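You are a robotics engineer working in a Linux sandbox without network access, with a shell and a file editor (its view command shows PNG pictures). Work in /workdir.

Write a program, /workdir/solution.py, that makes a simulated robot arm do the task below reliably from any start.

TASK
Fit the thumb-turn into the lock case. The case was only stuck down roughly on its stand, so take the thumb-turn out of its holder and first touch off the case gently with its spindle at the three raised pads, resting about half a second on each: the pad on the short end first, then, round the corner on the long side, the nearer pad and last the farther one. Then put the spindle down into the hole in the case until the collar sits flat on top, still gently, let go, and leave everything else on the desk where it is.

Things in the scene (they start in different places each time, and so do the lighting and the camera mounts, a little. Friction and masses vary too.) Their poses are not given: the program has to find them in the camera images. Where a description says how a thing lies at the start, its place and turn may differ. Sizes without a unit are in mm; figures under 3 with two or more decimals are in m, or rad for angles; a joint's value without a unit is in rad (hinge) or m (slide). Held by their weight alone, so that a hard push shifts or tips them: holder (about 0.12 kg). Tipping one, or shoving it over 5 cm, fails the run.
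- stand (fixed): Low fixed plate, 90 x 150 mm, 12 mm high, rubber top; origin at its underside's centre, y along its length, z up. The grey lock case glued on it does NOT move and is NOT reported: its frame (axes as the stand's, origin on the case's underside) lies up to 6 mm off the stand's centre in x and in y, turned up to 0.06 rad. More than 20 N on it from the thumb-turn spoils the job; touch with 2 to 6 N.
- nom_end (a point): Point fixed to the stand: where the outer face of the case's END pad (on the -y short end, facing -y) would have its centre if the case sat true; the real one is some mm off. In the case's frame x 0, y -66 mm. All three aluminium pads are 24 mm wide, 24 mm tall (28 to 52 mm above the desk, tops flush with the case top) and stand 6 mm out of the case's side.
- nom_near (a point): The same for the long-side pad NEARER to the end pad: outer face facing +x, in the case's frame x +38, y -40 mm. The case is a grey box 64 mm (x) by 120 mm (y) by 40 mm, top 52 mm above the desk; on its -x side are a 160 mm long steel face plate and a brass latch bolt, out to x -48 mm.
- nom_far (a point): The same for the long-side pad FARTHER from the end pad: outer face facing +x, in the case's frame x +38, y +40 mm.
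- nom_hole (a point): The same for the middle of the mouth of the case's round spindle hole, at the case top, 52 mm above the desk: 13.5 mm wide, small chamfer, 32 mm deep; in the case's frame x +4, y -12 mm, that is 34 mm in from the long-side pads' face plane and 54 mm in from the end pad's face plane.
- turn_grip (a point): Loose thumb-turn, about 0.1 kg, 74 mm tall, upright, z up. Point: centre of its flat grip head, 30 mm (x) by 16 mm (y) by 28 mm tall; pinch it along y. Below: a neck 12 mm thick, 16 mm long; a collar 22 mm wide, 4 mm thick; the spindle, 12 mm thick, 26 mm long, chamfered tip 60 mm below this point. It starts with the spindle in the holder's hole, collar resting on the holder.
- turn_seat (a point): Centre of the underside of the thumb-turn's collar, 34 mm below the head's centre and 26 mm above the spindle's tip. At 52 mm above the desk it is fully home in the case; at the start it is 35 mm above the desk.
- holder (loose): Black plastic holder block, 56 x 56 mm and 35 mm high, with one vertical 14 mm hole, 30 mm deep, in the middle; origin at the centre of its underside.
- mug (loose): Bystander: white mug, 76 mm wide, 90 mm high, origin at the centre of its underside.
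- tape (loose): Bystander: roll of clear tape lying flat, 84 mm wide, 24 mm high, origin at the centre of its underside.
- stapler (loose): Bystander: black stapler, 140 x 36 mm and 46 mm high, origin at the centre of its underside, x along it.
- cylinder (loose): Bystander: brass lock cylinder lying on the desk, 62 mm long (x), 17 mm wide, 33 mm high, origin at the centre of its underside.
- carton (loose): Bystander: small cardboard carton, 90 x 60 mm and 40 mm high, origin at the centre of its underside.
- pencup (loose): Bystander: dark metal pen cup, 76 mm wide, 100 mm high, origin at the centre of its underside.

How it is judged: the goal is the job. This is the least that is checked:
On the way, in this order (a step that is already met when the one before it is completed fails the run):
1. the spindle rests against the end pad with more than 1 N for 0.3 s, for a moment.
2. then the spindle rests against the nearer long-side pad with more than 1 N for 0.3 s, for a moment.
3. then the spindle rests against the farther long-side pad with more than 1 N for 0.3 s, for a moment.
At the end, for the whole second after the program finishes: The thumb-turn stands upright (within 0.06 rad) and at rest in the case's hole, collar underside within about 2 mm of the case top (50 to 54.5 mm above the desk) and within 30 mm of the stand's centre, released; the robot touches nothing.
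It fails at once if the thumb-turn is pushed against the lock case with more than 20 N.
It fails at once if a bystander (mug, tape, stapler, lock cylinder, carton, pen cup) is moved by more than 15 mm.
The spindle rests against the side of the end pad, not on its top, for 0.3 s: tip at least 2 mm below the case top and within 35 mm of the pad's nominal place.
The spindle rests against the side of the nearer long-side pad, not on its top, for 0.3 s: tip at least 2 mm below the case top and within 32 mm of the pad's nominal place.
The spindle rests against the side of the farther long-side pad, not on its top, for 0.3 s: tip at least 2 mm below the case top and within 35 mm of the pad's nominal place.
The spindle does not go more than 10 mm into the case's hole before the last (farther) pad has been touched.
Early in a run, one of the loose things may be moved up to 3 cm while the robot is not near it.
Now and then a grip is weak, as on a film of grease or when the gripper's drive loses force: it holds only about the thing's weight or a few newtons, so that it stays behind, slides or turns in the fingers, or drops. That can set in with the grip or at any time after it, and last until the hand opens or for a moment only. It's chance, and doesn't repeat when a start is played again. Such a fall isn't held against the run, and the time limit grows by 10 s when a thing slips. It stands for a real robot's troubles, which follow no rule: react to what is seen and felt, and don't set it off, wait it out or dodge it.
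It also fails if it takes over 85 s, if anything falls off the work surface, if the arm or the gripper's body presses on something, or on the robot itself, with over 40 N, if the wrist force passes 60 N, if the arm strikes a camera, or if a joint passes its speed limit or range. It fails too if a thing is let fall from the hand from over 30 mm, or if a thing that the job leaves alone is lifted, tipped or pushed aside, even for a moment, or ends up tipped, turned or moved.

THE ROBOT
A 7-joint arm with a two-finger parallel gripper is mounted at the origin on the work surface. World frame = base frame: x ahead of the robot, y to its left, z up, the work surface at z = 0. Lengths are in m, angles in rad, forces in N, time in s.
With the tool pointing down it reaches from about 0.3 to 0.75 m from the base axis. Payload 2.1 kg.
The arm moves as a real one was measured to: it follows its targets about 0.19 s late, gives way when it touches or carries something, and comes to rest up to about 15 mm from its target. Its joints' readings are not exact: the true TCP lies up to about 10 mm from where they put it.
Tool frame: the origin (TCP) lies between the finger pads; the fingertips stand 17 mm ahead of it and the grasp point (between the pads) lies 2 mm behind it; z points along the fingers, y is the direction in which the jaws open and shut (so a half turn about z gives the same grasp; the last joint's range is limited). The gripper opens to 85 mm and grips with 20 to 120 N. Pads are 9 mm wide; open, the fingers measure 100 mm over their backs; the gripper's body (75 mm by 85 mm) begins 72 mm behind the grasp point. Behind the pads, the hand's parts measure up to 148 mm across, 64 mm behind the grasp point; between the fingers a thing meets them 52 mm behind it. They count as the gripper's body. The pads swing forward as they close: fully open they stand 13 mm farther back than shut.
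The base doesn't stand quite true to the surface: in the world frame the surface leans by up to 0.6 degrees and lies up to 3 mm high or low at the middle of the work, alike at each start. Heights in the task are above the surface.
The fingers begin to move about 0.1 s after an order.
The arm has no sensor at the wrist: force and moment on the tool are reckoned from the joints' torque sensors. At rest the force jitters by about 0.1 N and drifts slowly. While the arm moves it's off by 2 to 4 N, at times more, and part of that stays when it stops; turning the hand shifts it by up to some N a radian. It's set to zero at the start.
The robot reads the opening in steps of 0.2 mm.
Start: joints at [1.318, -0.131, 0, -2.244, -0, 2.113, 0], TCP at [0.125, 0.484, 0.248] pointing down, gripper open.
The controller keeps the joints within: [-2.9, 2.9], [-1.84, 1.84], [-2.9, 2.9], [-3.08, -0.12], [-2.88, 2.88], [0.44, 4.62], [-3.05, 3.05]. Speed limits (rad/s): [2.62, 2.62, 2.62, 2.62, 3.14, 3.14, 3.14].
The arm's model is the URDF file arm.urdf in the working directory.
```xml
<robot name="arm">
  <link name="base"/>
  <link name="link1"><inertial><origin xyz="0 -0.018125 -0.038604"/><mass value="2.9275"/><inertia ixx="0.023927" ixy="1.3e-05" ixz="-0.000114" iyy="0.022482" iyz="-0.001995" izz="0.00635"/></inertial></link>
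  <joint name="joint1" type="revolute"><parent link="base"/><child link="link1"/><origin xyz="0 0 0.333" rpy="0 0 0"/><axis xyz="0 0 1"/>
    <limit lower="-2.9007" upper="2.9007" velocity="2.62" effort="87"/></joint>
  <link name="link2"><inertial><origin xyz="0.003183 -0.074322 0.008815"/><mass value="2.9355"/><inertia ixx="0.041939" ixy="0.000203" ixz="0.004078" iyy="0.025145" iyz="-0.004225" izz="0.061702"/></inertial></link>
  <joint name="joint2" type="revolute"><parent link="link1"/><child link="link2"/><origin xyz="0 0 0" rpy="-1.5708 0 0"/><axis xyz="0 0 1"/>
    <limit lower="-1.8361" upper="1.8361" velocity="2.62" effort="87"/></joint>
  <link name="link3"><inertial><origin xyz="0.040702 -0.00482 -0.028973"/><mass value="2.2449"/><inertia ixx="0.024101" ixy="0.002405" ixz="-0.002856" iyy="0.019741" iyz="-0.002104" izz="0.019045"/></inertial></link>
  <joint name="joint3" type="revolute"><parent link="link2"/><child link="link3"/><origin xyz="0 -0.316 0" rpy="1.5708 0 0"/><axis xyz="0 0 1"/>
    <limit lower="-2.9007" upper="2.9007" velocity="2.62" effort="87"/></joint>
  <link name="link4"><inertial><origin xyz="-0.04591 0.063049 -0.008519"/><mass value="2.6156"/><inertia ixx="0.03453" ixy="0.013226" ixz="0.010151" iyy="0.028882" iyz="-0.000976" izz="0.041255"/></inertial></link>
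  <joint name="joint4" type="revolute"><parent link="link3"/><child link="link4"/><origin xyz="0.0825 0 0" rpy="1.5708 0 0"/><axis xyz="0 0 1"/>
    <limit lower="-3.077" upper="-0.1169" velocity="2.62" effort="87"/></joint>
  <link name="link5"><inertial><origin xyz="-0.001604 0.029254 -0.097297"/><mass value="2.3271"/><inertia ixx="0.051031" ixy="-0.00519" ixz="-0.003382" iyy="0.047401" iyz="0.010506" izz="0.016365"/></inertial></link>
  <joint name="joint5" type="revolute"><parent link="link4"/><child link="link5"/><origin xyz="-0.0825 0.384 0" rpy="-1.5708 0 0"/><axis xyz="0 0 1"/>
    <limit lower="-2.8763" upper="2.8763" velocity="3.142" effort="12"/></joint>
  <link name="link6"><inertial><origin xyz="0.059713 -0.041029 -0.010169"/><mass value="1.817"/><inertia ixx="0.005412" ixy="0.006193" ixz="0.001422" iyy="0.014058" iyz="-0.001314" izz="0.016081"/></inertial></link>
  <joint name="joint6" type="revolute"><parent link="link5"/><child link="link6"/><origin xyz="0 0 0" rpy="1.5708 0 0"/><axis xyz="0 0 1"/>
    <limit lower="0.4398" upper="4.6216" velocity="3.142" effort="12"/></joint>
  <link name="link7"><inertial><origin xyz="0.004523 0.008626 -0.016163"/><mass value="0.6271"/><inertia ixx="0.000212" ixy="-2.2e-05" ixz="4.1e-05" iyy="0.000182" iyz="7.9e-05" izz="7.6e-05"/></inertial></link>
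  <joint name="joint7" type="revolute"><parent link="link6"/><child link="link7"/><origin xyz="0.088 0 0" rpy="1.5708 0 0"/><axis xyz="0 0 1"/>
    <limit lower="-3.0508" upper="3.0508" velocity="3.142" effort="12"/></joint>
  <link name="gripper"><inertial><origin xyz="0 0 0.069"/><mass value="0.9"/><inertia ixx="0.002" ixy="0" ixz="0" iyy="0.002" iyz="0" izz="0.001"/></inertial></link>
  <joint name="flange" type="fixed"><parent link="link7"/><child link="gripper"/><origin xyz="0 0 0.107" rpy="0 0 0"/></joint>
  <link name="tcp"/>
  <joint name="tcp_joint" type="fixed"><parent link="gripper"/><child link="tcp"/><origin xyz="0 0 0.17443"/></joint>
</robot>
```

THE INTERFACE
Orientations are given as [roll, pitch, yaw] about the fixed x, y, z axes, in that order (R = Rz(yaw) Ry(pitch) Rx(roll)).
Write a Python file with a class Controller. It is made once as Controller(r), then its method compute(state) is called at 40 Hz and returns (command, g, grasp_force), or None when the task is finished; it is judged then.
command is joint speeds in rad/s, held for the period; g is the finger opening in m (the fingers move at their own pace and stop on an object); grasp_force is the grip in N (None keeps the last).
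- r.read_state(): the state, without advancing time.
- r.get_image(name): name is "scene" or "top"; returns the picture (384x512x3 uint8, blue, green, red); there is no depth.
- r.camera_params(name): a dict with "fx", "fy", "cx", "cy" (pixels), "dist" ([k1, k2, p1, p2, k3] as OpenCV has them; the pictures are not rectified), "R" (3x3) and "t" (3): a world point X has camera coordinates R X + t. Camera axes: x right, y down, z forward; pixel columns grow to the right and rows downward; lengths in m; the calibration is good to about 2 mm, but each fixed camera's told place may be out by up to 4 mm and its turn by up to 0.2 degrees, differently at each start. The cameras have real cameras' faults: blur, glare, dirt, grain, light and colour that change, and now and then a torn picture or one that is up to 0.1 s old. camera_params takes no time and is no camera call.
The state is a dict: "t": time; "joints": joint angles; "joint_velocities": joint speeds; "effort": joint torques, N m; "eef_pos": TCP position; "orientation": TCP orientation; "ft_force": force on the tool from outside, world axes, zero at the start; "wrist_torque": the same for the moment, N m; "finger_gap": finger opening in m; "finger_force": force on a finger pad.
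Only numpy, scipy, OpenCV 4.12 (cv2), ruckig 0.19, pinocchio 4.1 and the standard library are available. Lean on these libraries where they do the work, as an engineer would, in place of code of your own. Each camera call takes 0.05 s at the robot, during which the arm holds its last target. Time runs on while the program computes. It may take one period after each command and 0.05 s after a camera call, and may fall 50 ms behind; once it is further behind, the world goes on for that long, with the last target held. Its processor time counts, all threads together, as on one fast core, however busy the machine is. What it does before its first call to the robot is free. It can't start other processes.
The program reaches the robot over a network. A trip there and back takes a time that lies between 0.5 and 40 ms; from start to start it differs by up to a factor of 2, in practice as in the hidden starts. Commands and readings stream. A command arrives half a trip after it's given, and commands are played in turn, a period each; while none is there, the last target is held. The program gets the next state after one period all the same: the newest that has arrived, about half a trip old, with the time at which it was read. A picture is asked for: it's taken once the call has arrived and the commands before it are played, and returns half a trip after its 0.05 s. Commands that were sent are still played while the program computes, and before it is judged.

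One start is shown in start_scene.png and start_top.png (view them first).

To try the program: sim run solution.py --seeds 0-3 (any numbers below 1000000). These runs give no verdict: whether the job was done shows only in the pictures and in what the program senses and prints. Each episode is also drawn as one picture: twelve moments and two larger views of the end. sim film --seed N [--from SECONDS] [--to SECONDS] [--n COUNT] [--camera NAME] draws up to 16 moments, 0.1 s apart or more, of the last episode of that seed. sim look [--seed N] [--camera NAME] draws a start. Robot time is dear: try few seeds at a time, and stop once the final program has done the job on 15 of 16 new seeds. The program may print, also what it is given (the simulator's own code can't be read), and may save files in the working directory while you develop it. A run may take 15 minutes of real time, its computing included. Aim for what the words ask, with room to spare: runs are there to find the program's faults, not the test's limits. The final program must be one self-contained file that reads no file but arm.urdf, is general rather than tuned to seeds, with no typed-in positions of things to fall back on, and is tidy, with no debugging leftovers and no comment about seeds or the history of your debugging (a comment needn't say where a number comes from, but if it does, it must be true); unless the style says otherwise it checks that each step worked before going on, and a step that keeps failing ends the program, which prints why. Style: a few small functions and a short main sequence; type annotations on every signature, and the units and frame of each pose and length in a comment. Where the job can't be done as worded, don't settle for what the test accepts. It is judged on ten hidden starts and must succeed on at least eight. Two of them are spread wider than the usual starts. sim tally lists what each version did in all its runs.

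View /workdir/start_scene.png

View /workdir/start_top.png

```bash
cd /workdir; ls -la; sim --help; sim run --help; sim look --help; sim film --help; nproc; python -V
```

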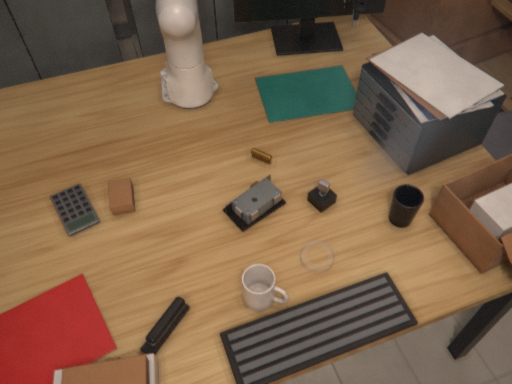

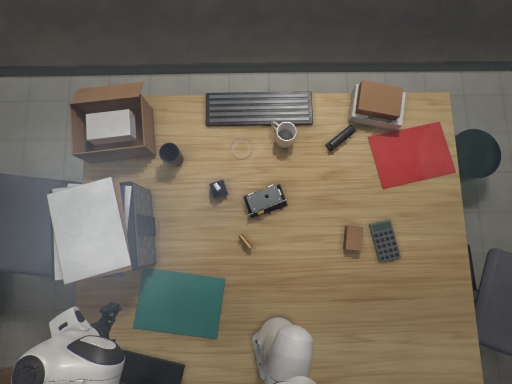

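```text
total 504
drwxr-xr-x  3 agent agent   4096 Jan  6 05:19 .
drwxr-xr-x 23 root  root    4096 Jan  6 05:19 ..
-rw-r--r--  1 agent agent   3549 Jan  1  1970 arm.urdf
drwxr-xr-x  2 agent agent   4096 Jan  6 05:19 pics
-rw-r--r--  1 agent agent 274931 Jan  1  1970 start_scene.png
-rw-r--r--  1 agent agent 221119 Jan  1  1970 start_top.png
usage: sim [-h] {run,look,film,tally} ...

positional arguments:
  {run,look,film,tally}

options:
  -h, --help            show this help message and exit
usage: sim run [-h] [--seeds SEEDS] [--film] program

positional arguments:
  program

options:
  -h, --help     show this help message and exit
  --seeds SEEDS
  --film
usage: sim look [-h] [--seed SEED] [--camera CAMERA]

options:
  -h, --help       show this help message and exit
  --seed SEED
  --camera CAMERA
usage: sim film [-h] [--seed SEED] [--from START] [--to STOP] [--n N]
                [--camera CAMERA]

options:
  -h, --help       show this help message and exit
  --seed SEED
  --from START
  --to STOP
  --n N
  --camera CAMERA
4
Python 3.13.15
```

```bash
cd /workdir; ls pics; mkdir -p data; cat > grab.py <<'E'
import numpy as np, pickle, time, os
class Controller:
    def __init__(s,r):
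        s.r=r
        d={'state':r.read_state()}
        for n in('scene','top'):
            d[n+'_p']=r.camera_params(n)
            d[n]=[r.get_image(n) for i in range(6)]
        k=len(os.listdir('data'))
        pickle.dump(d,open(f'data/g{k:03d}.pkl','wb'))
        print(k,d['state'],d['scene_p'],d['top_p'])
    def compute(s,st): return None
E
time sim run grab.py --seeds 0-1; ls -la data pics; time sim look --seed 3; ls pics
```

```text
seed 0: ran (1.91 s)
  peaks (forces smoothed over 0.04 s; joint_speed as a share of its limit): {'wrist_N': 0.04, 'joint_speed': 0.0}
  printed:
    0 {'t': 0.0, 'joints': array([ 1.31799793e+00, -1.31254835e-01,  3.85421582e-06, -2.24701286e+00,
           -7.43179012e-08,  2.11277089e+00,  3.63900816e-06]), 'joint_velocities': array([-0.00247483, -0.00146527, -0.00222811, -0.00045672,  0.00120573,
            0.00375184,  0.00035801]), 'effort': array([ -0.16174128, -26.48050032,  -0.26257283,  23.5905029 ,
             0.6758278 ,   2.50765912,   0.08303175]), 'eef_pos': array([0.12473903, 0.48288389, 0.24688143]), 'orientation': array([3.14159207e+00, 2.98713671e-03, 1.31799815e+00]), 'ft_force': array([0., 0., 0.]), 'wrist_torque': array([-0.00331631, -0.00214511, -0.00498826]), 'finger_force': 0.0, 'finger_gap': 0.08541} {'fx': 484.32, 'fy': 484.32, 'cx': 262.3, 'cy': 195.9, 'dist': array([0.0334, 0.    , 0.    , 0.    , 0.    ]), 'R': array([[ 0.36595799,  0.93062801, -0.00250065],
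           [ 0.74947166, -0.29631129, -0.59202352],
           [-0.55169464,  0.21478157, -0.8059168 ]]), 't': array([-0.2544302 , -0.33288232,  1.60454784])} {'fx': 313.32, 'fy': 312.92800000000005, 'cx': 261.556, 'cy': 193.364, 'dist': array([-0.05285,  0.06207,  0.00023,  0.00036, -0.02104]), 'R': array([[-0.00587736, -0.99996538,  0.0058899 ],
           [-0.98992236,  0.00498474, -0.1415234 ],
           [ 0.14148914, -0.00666232, -0.98991739]]), 't': array([0.05515229, 0.53877486, 1.13604994])}
seed 1: ran (1.92 s)
  peaks (forces smoothed over 0.04 s; joint_speed as a share of its limit): {'wrist_N': 0.04, 'joint_speed': 0.0}
  printed:
    1 {'t': 0.0, 'joints': array([ 1.31800031e+00, -1.31252653e-01,  5.33861313e-07, -2.24701523e+00,
            5.98252612e-07,  2.11277718e+00, -1.06698324e-06]), 'joint_velocities': array([-0.00209741, -0.00050677,  0.00269598,  0.00177604,  0.0015297 ,
            0.00179277,  0.00109743]), 'effort': array([ -0.15562723, -26.43500603,  -0.24070206,  23.64465877,
             0.71635355,   2.52513212,   0.08231943]), 'eef_pos': array([0.12473946, 0.48288441, 0.2468798 ]), 'orientation': array([-3.14159221e+00,  2.98539102e-03,  1.31800160e+00]), 'ft_force': array([0., 0., 0.]), 'wrist_torque': array([ 0.00492247, -0.01126238,  0.00333209]), 'finger_force': 0.0, 'finger_gap': 0.08541} {'fx': 484.32, 'fy': 484.32, 'cx': 262.3, 'cy': 195.9, 'dist': array([0.0334, 0.    , 0.    , 0.    , 0.    ]), 'R': array([[ 3.96810402e-01,  9.17900437e-01,  5.40348870e-04],
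           [ 7.26896303e-01, -3.13879312e-01, -6.10820385e-01],
           [-5.60502694e-01,  2.42772660e-01, -7.91769010e-01]]), 't': array([-0.2786164 , -0.31863091,  1.58318046])} {'fx': 313.32, 'fy': 312.92800000000005, 'cx': 261.556, 'cy': 193.364, 'dist': array([-0.05285,  0.06207,  0.00023,  0.00036, -0.02104]), 'R': array([[-0.02002705, -0.99979848,  0.00138776],
           [-0.98847136,  0.01959176, -0.15013504],
           [ 0.15007759, -0.00437852, -0.98866453]]), 't': array([0.07539686, 0.53617112, 1.15592061])}
2 run
data:
total 13840
drwxr-xr-x 2 agent agent    4096 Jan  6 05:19 .
drwxr-xr-x 4 agent agent    4096 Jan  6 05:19 ..
-rw-r--r-- 1 agent agent 7079877 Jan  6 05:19 g000.pkl
-rw-r--r-- 1 agent agent 7079877 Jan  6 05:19 g001.pkl

pics:
total 8
drwxr-xr-x 2 agent agent 4096 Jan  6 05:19 .
drwxr-xr-x 4 agent agent 4096 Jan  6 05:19 ..
picture: /workdir/pics/look_1.png
look_1.png

real	0m8.153s
user	0m0.011s
sys	0m0.025s

real	0m3.078s
user	0m0.026s
sys	0m0.020s
```

```bash
cd /workdir; sim run grab.py --seeds 2-15 | grep -c ran; cat > v.py <<'E'
import numpy as np,cv2,pickle,glob
fs=sorted(glob.glob('data/g*.pkl'))
for n,box in(('top',(170,110,370,290)),('scene',(160,110,400,326))):
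    ims=[]
    for f in fs:
        d=pickle.load(open(f,'rb'))
        im=np.median(d[n],0).astype(np.uint8)[box[1]:box[3],box[0]:box[2]]
        ims.append(cv2.resize(im,(480,432),interpolation=cv2.INTER_CUBIC))
    cv2.imwrite(f'pics/m_{n}.png',np.vstack([np.hstack(ims[i:i+4]) for i in range(0,16,4)]))
E
python v.py
```

View /workdir/pics/m_top.png

View /workdir/pics/m_scene.png

View /workdir/pics/look_1.png

```text
14
```

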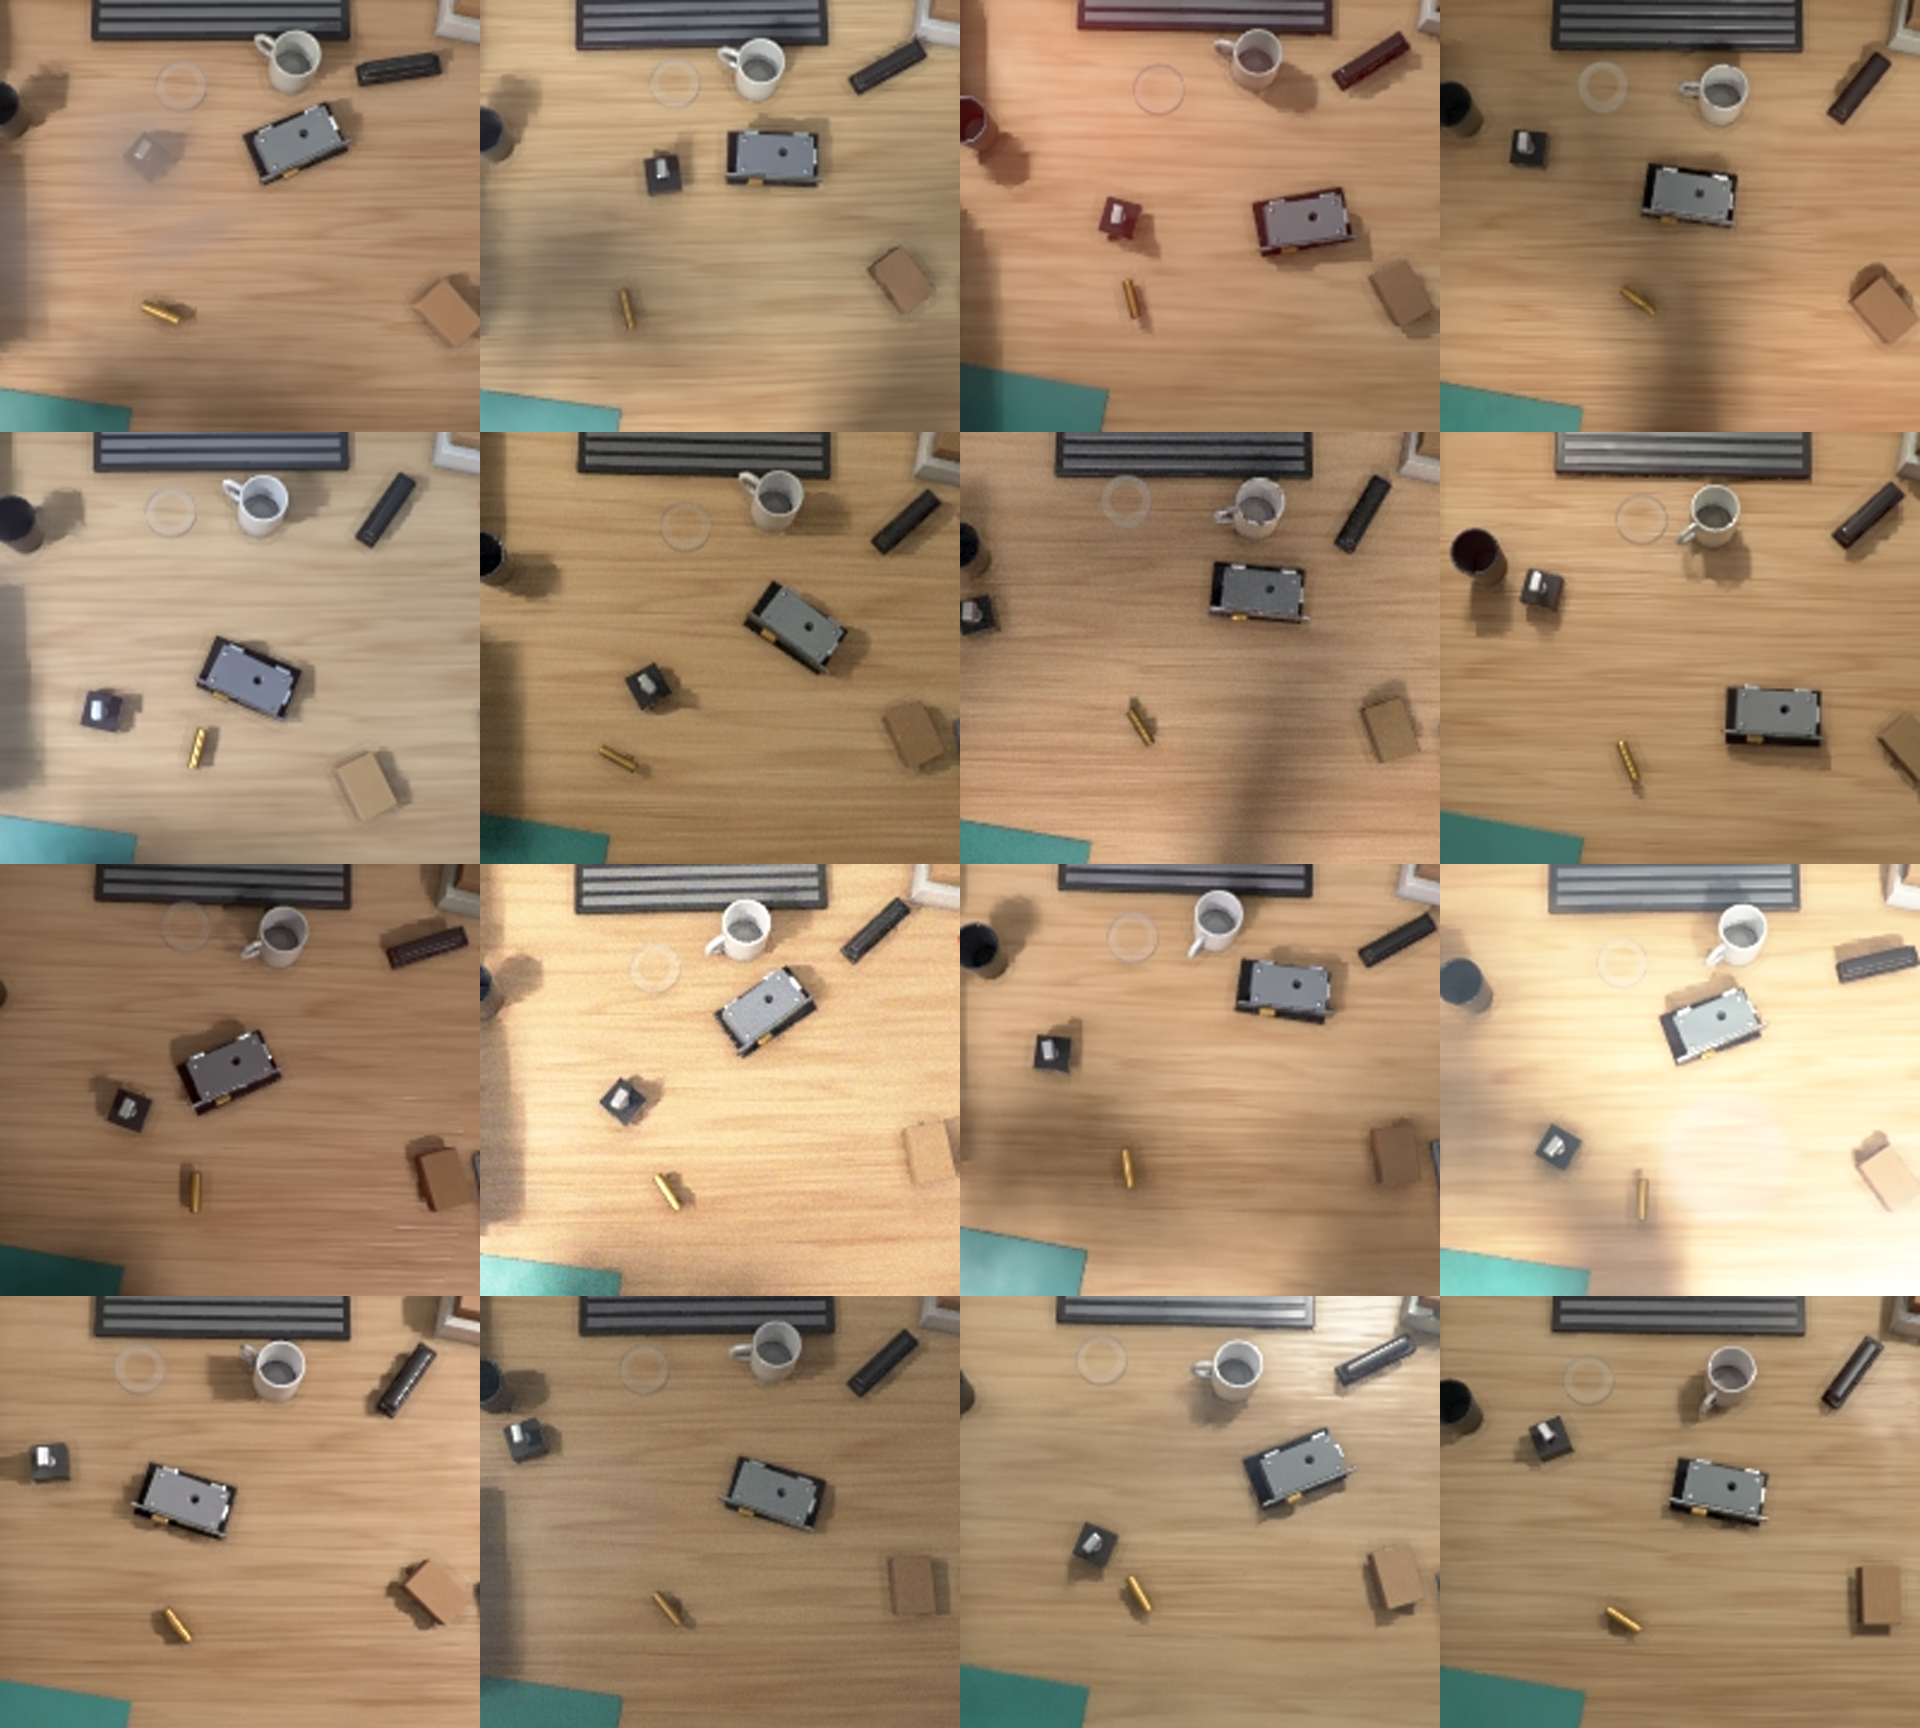

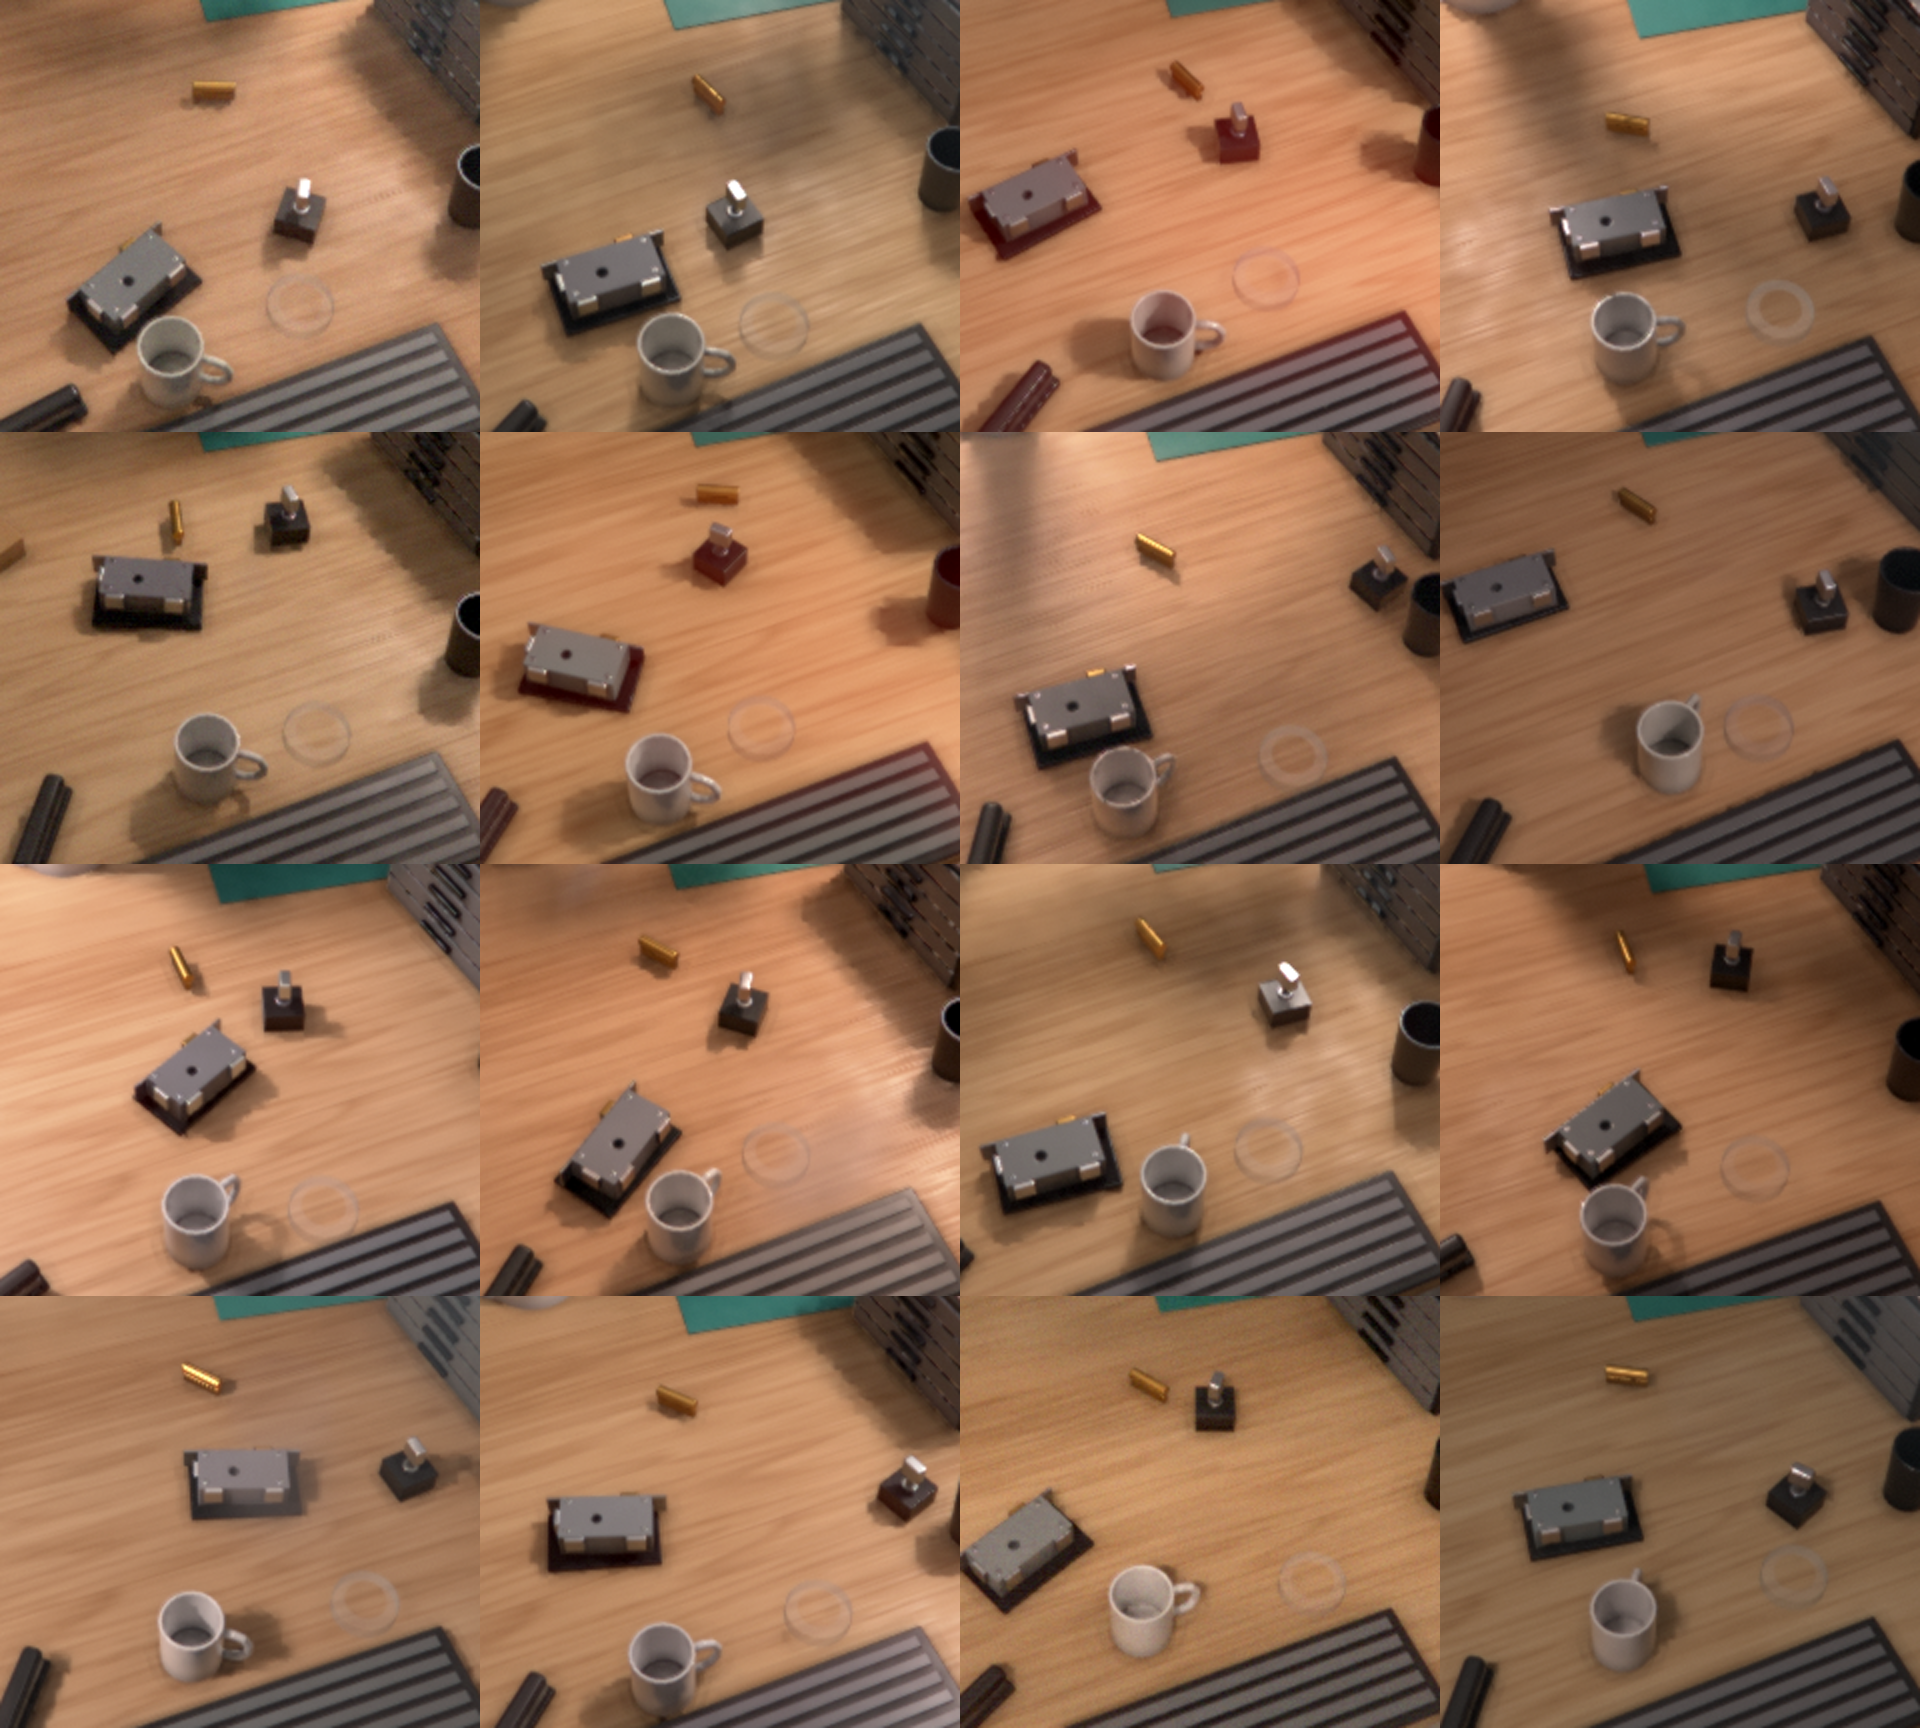

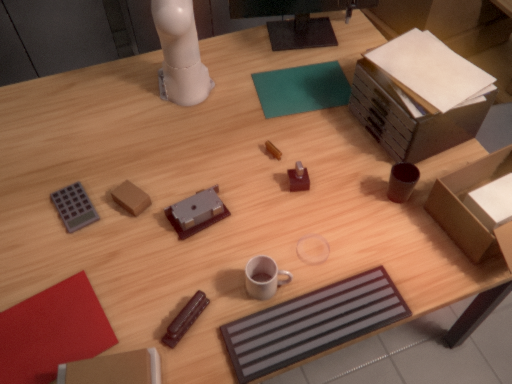

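```bash
cd /workdir; cat > v2.py <<'E'
import numpy as np,cv2,pickle,glob
fs=sorted(glob.glob('data/g*.pkl'))
# montage px -> crop
def crop(k,n,mx,my,h):
    d=pickle.load(open(fs[k],'rb'))
    if n=='top': x=170+(mx%480)/2.4;y=110+(my%432)/2.4
    else: x=160+(mx%480)/2;y=110+(my%432)/2
    x=int(x);y=int(y)
    im=np.mean(d[n],0).astype(np.uint8)[y-h:y+h,x-h:x+h]
    return cv2.resize(im,(480,480),interpolation=cv2.INTER_CUBIC)
r=[[crop(1,'top',772,157,28),crop(3,'top',1690,195,28),crop(4,'top',250,680,28),crop(12,'top',185,1500,28)],
[crop(1,'scene',612,280,40),crop(3,'scene',1615,230,40),crop(4,'scene',150,590,40),crop(6,'scene',1085,715,40)],
[crop(1,'top',662,172,16),crop(5,'top',648,686,16),crop(4,'top',100,710,16),crop(0,'top',148,156,16)],
[crop(1,'scene',735,215,22),crop(5,'scene',720,555,22),crop(4,'scene',288,518,22),crop(0,'scene',300,212,22)]]
cv2.imwrite('pics/z.png',np.vstack([np.hstack(x) for x in r]))
d=pickle.load(open(fs[0],'rb'))
cv2.imwrite('pics/z2.png',np.vstack([np.hstack([cv2.resize(i[150:260,180:340],None,fx=2,fy=2) for i in d[n]]) for n in('top','scene')]))
E
python v2.py
```

View /workdir/pics/z.png

View /workdir/pics/z2.png

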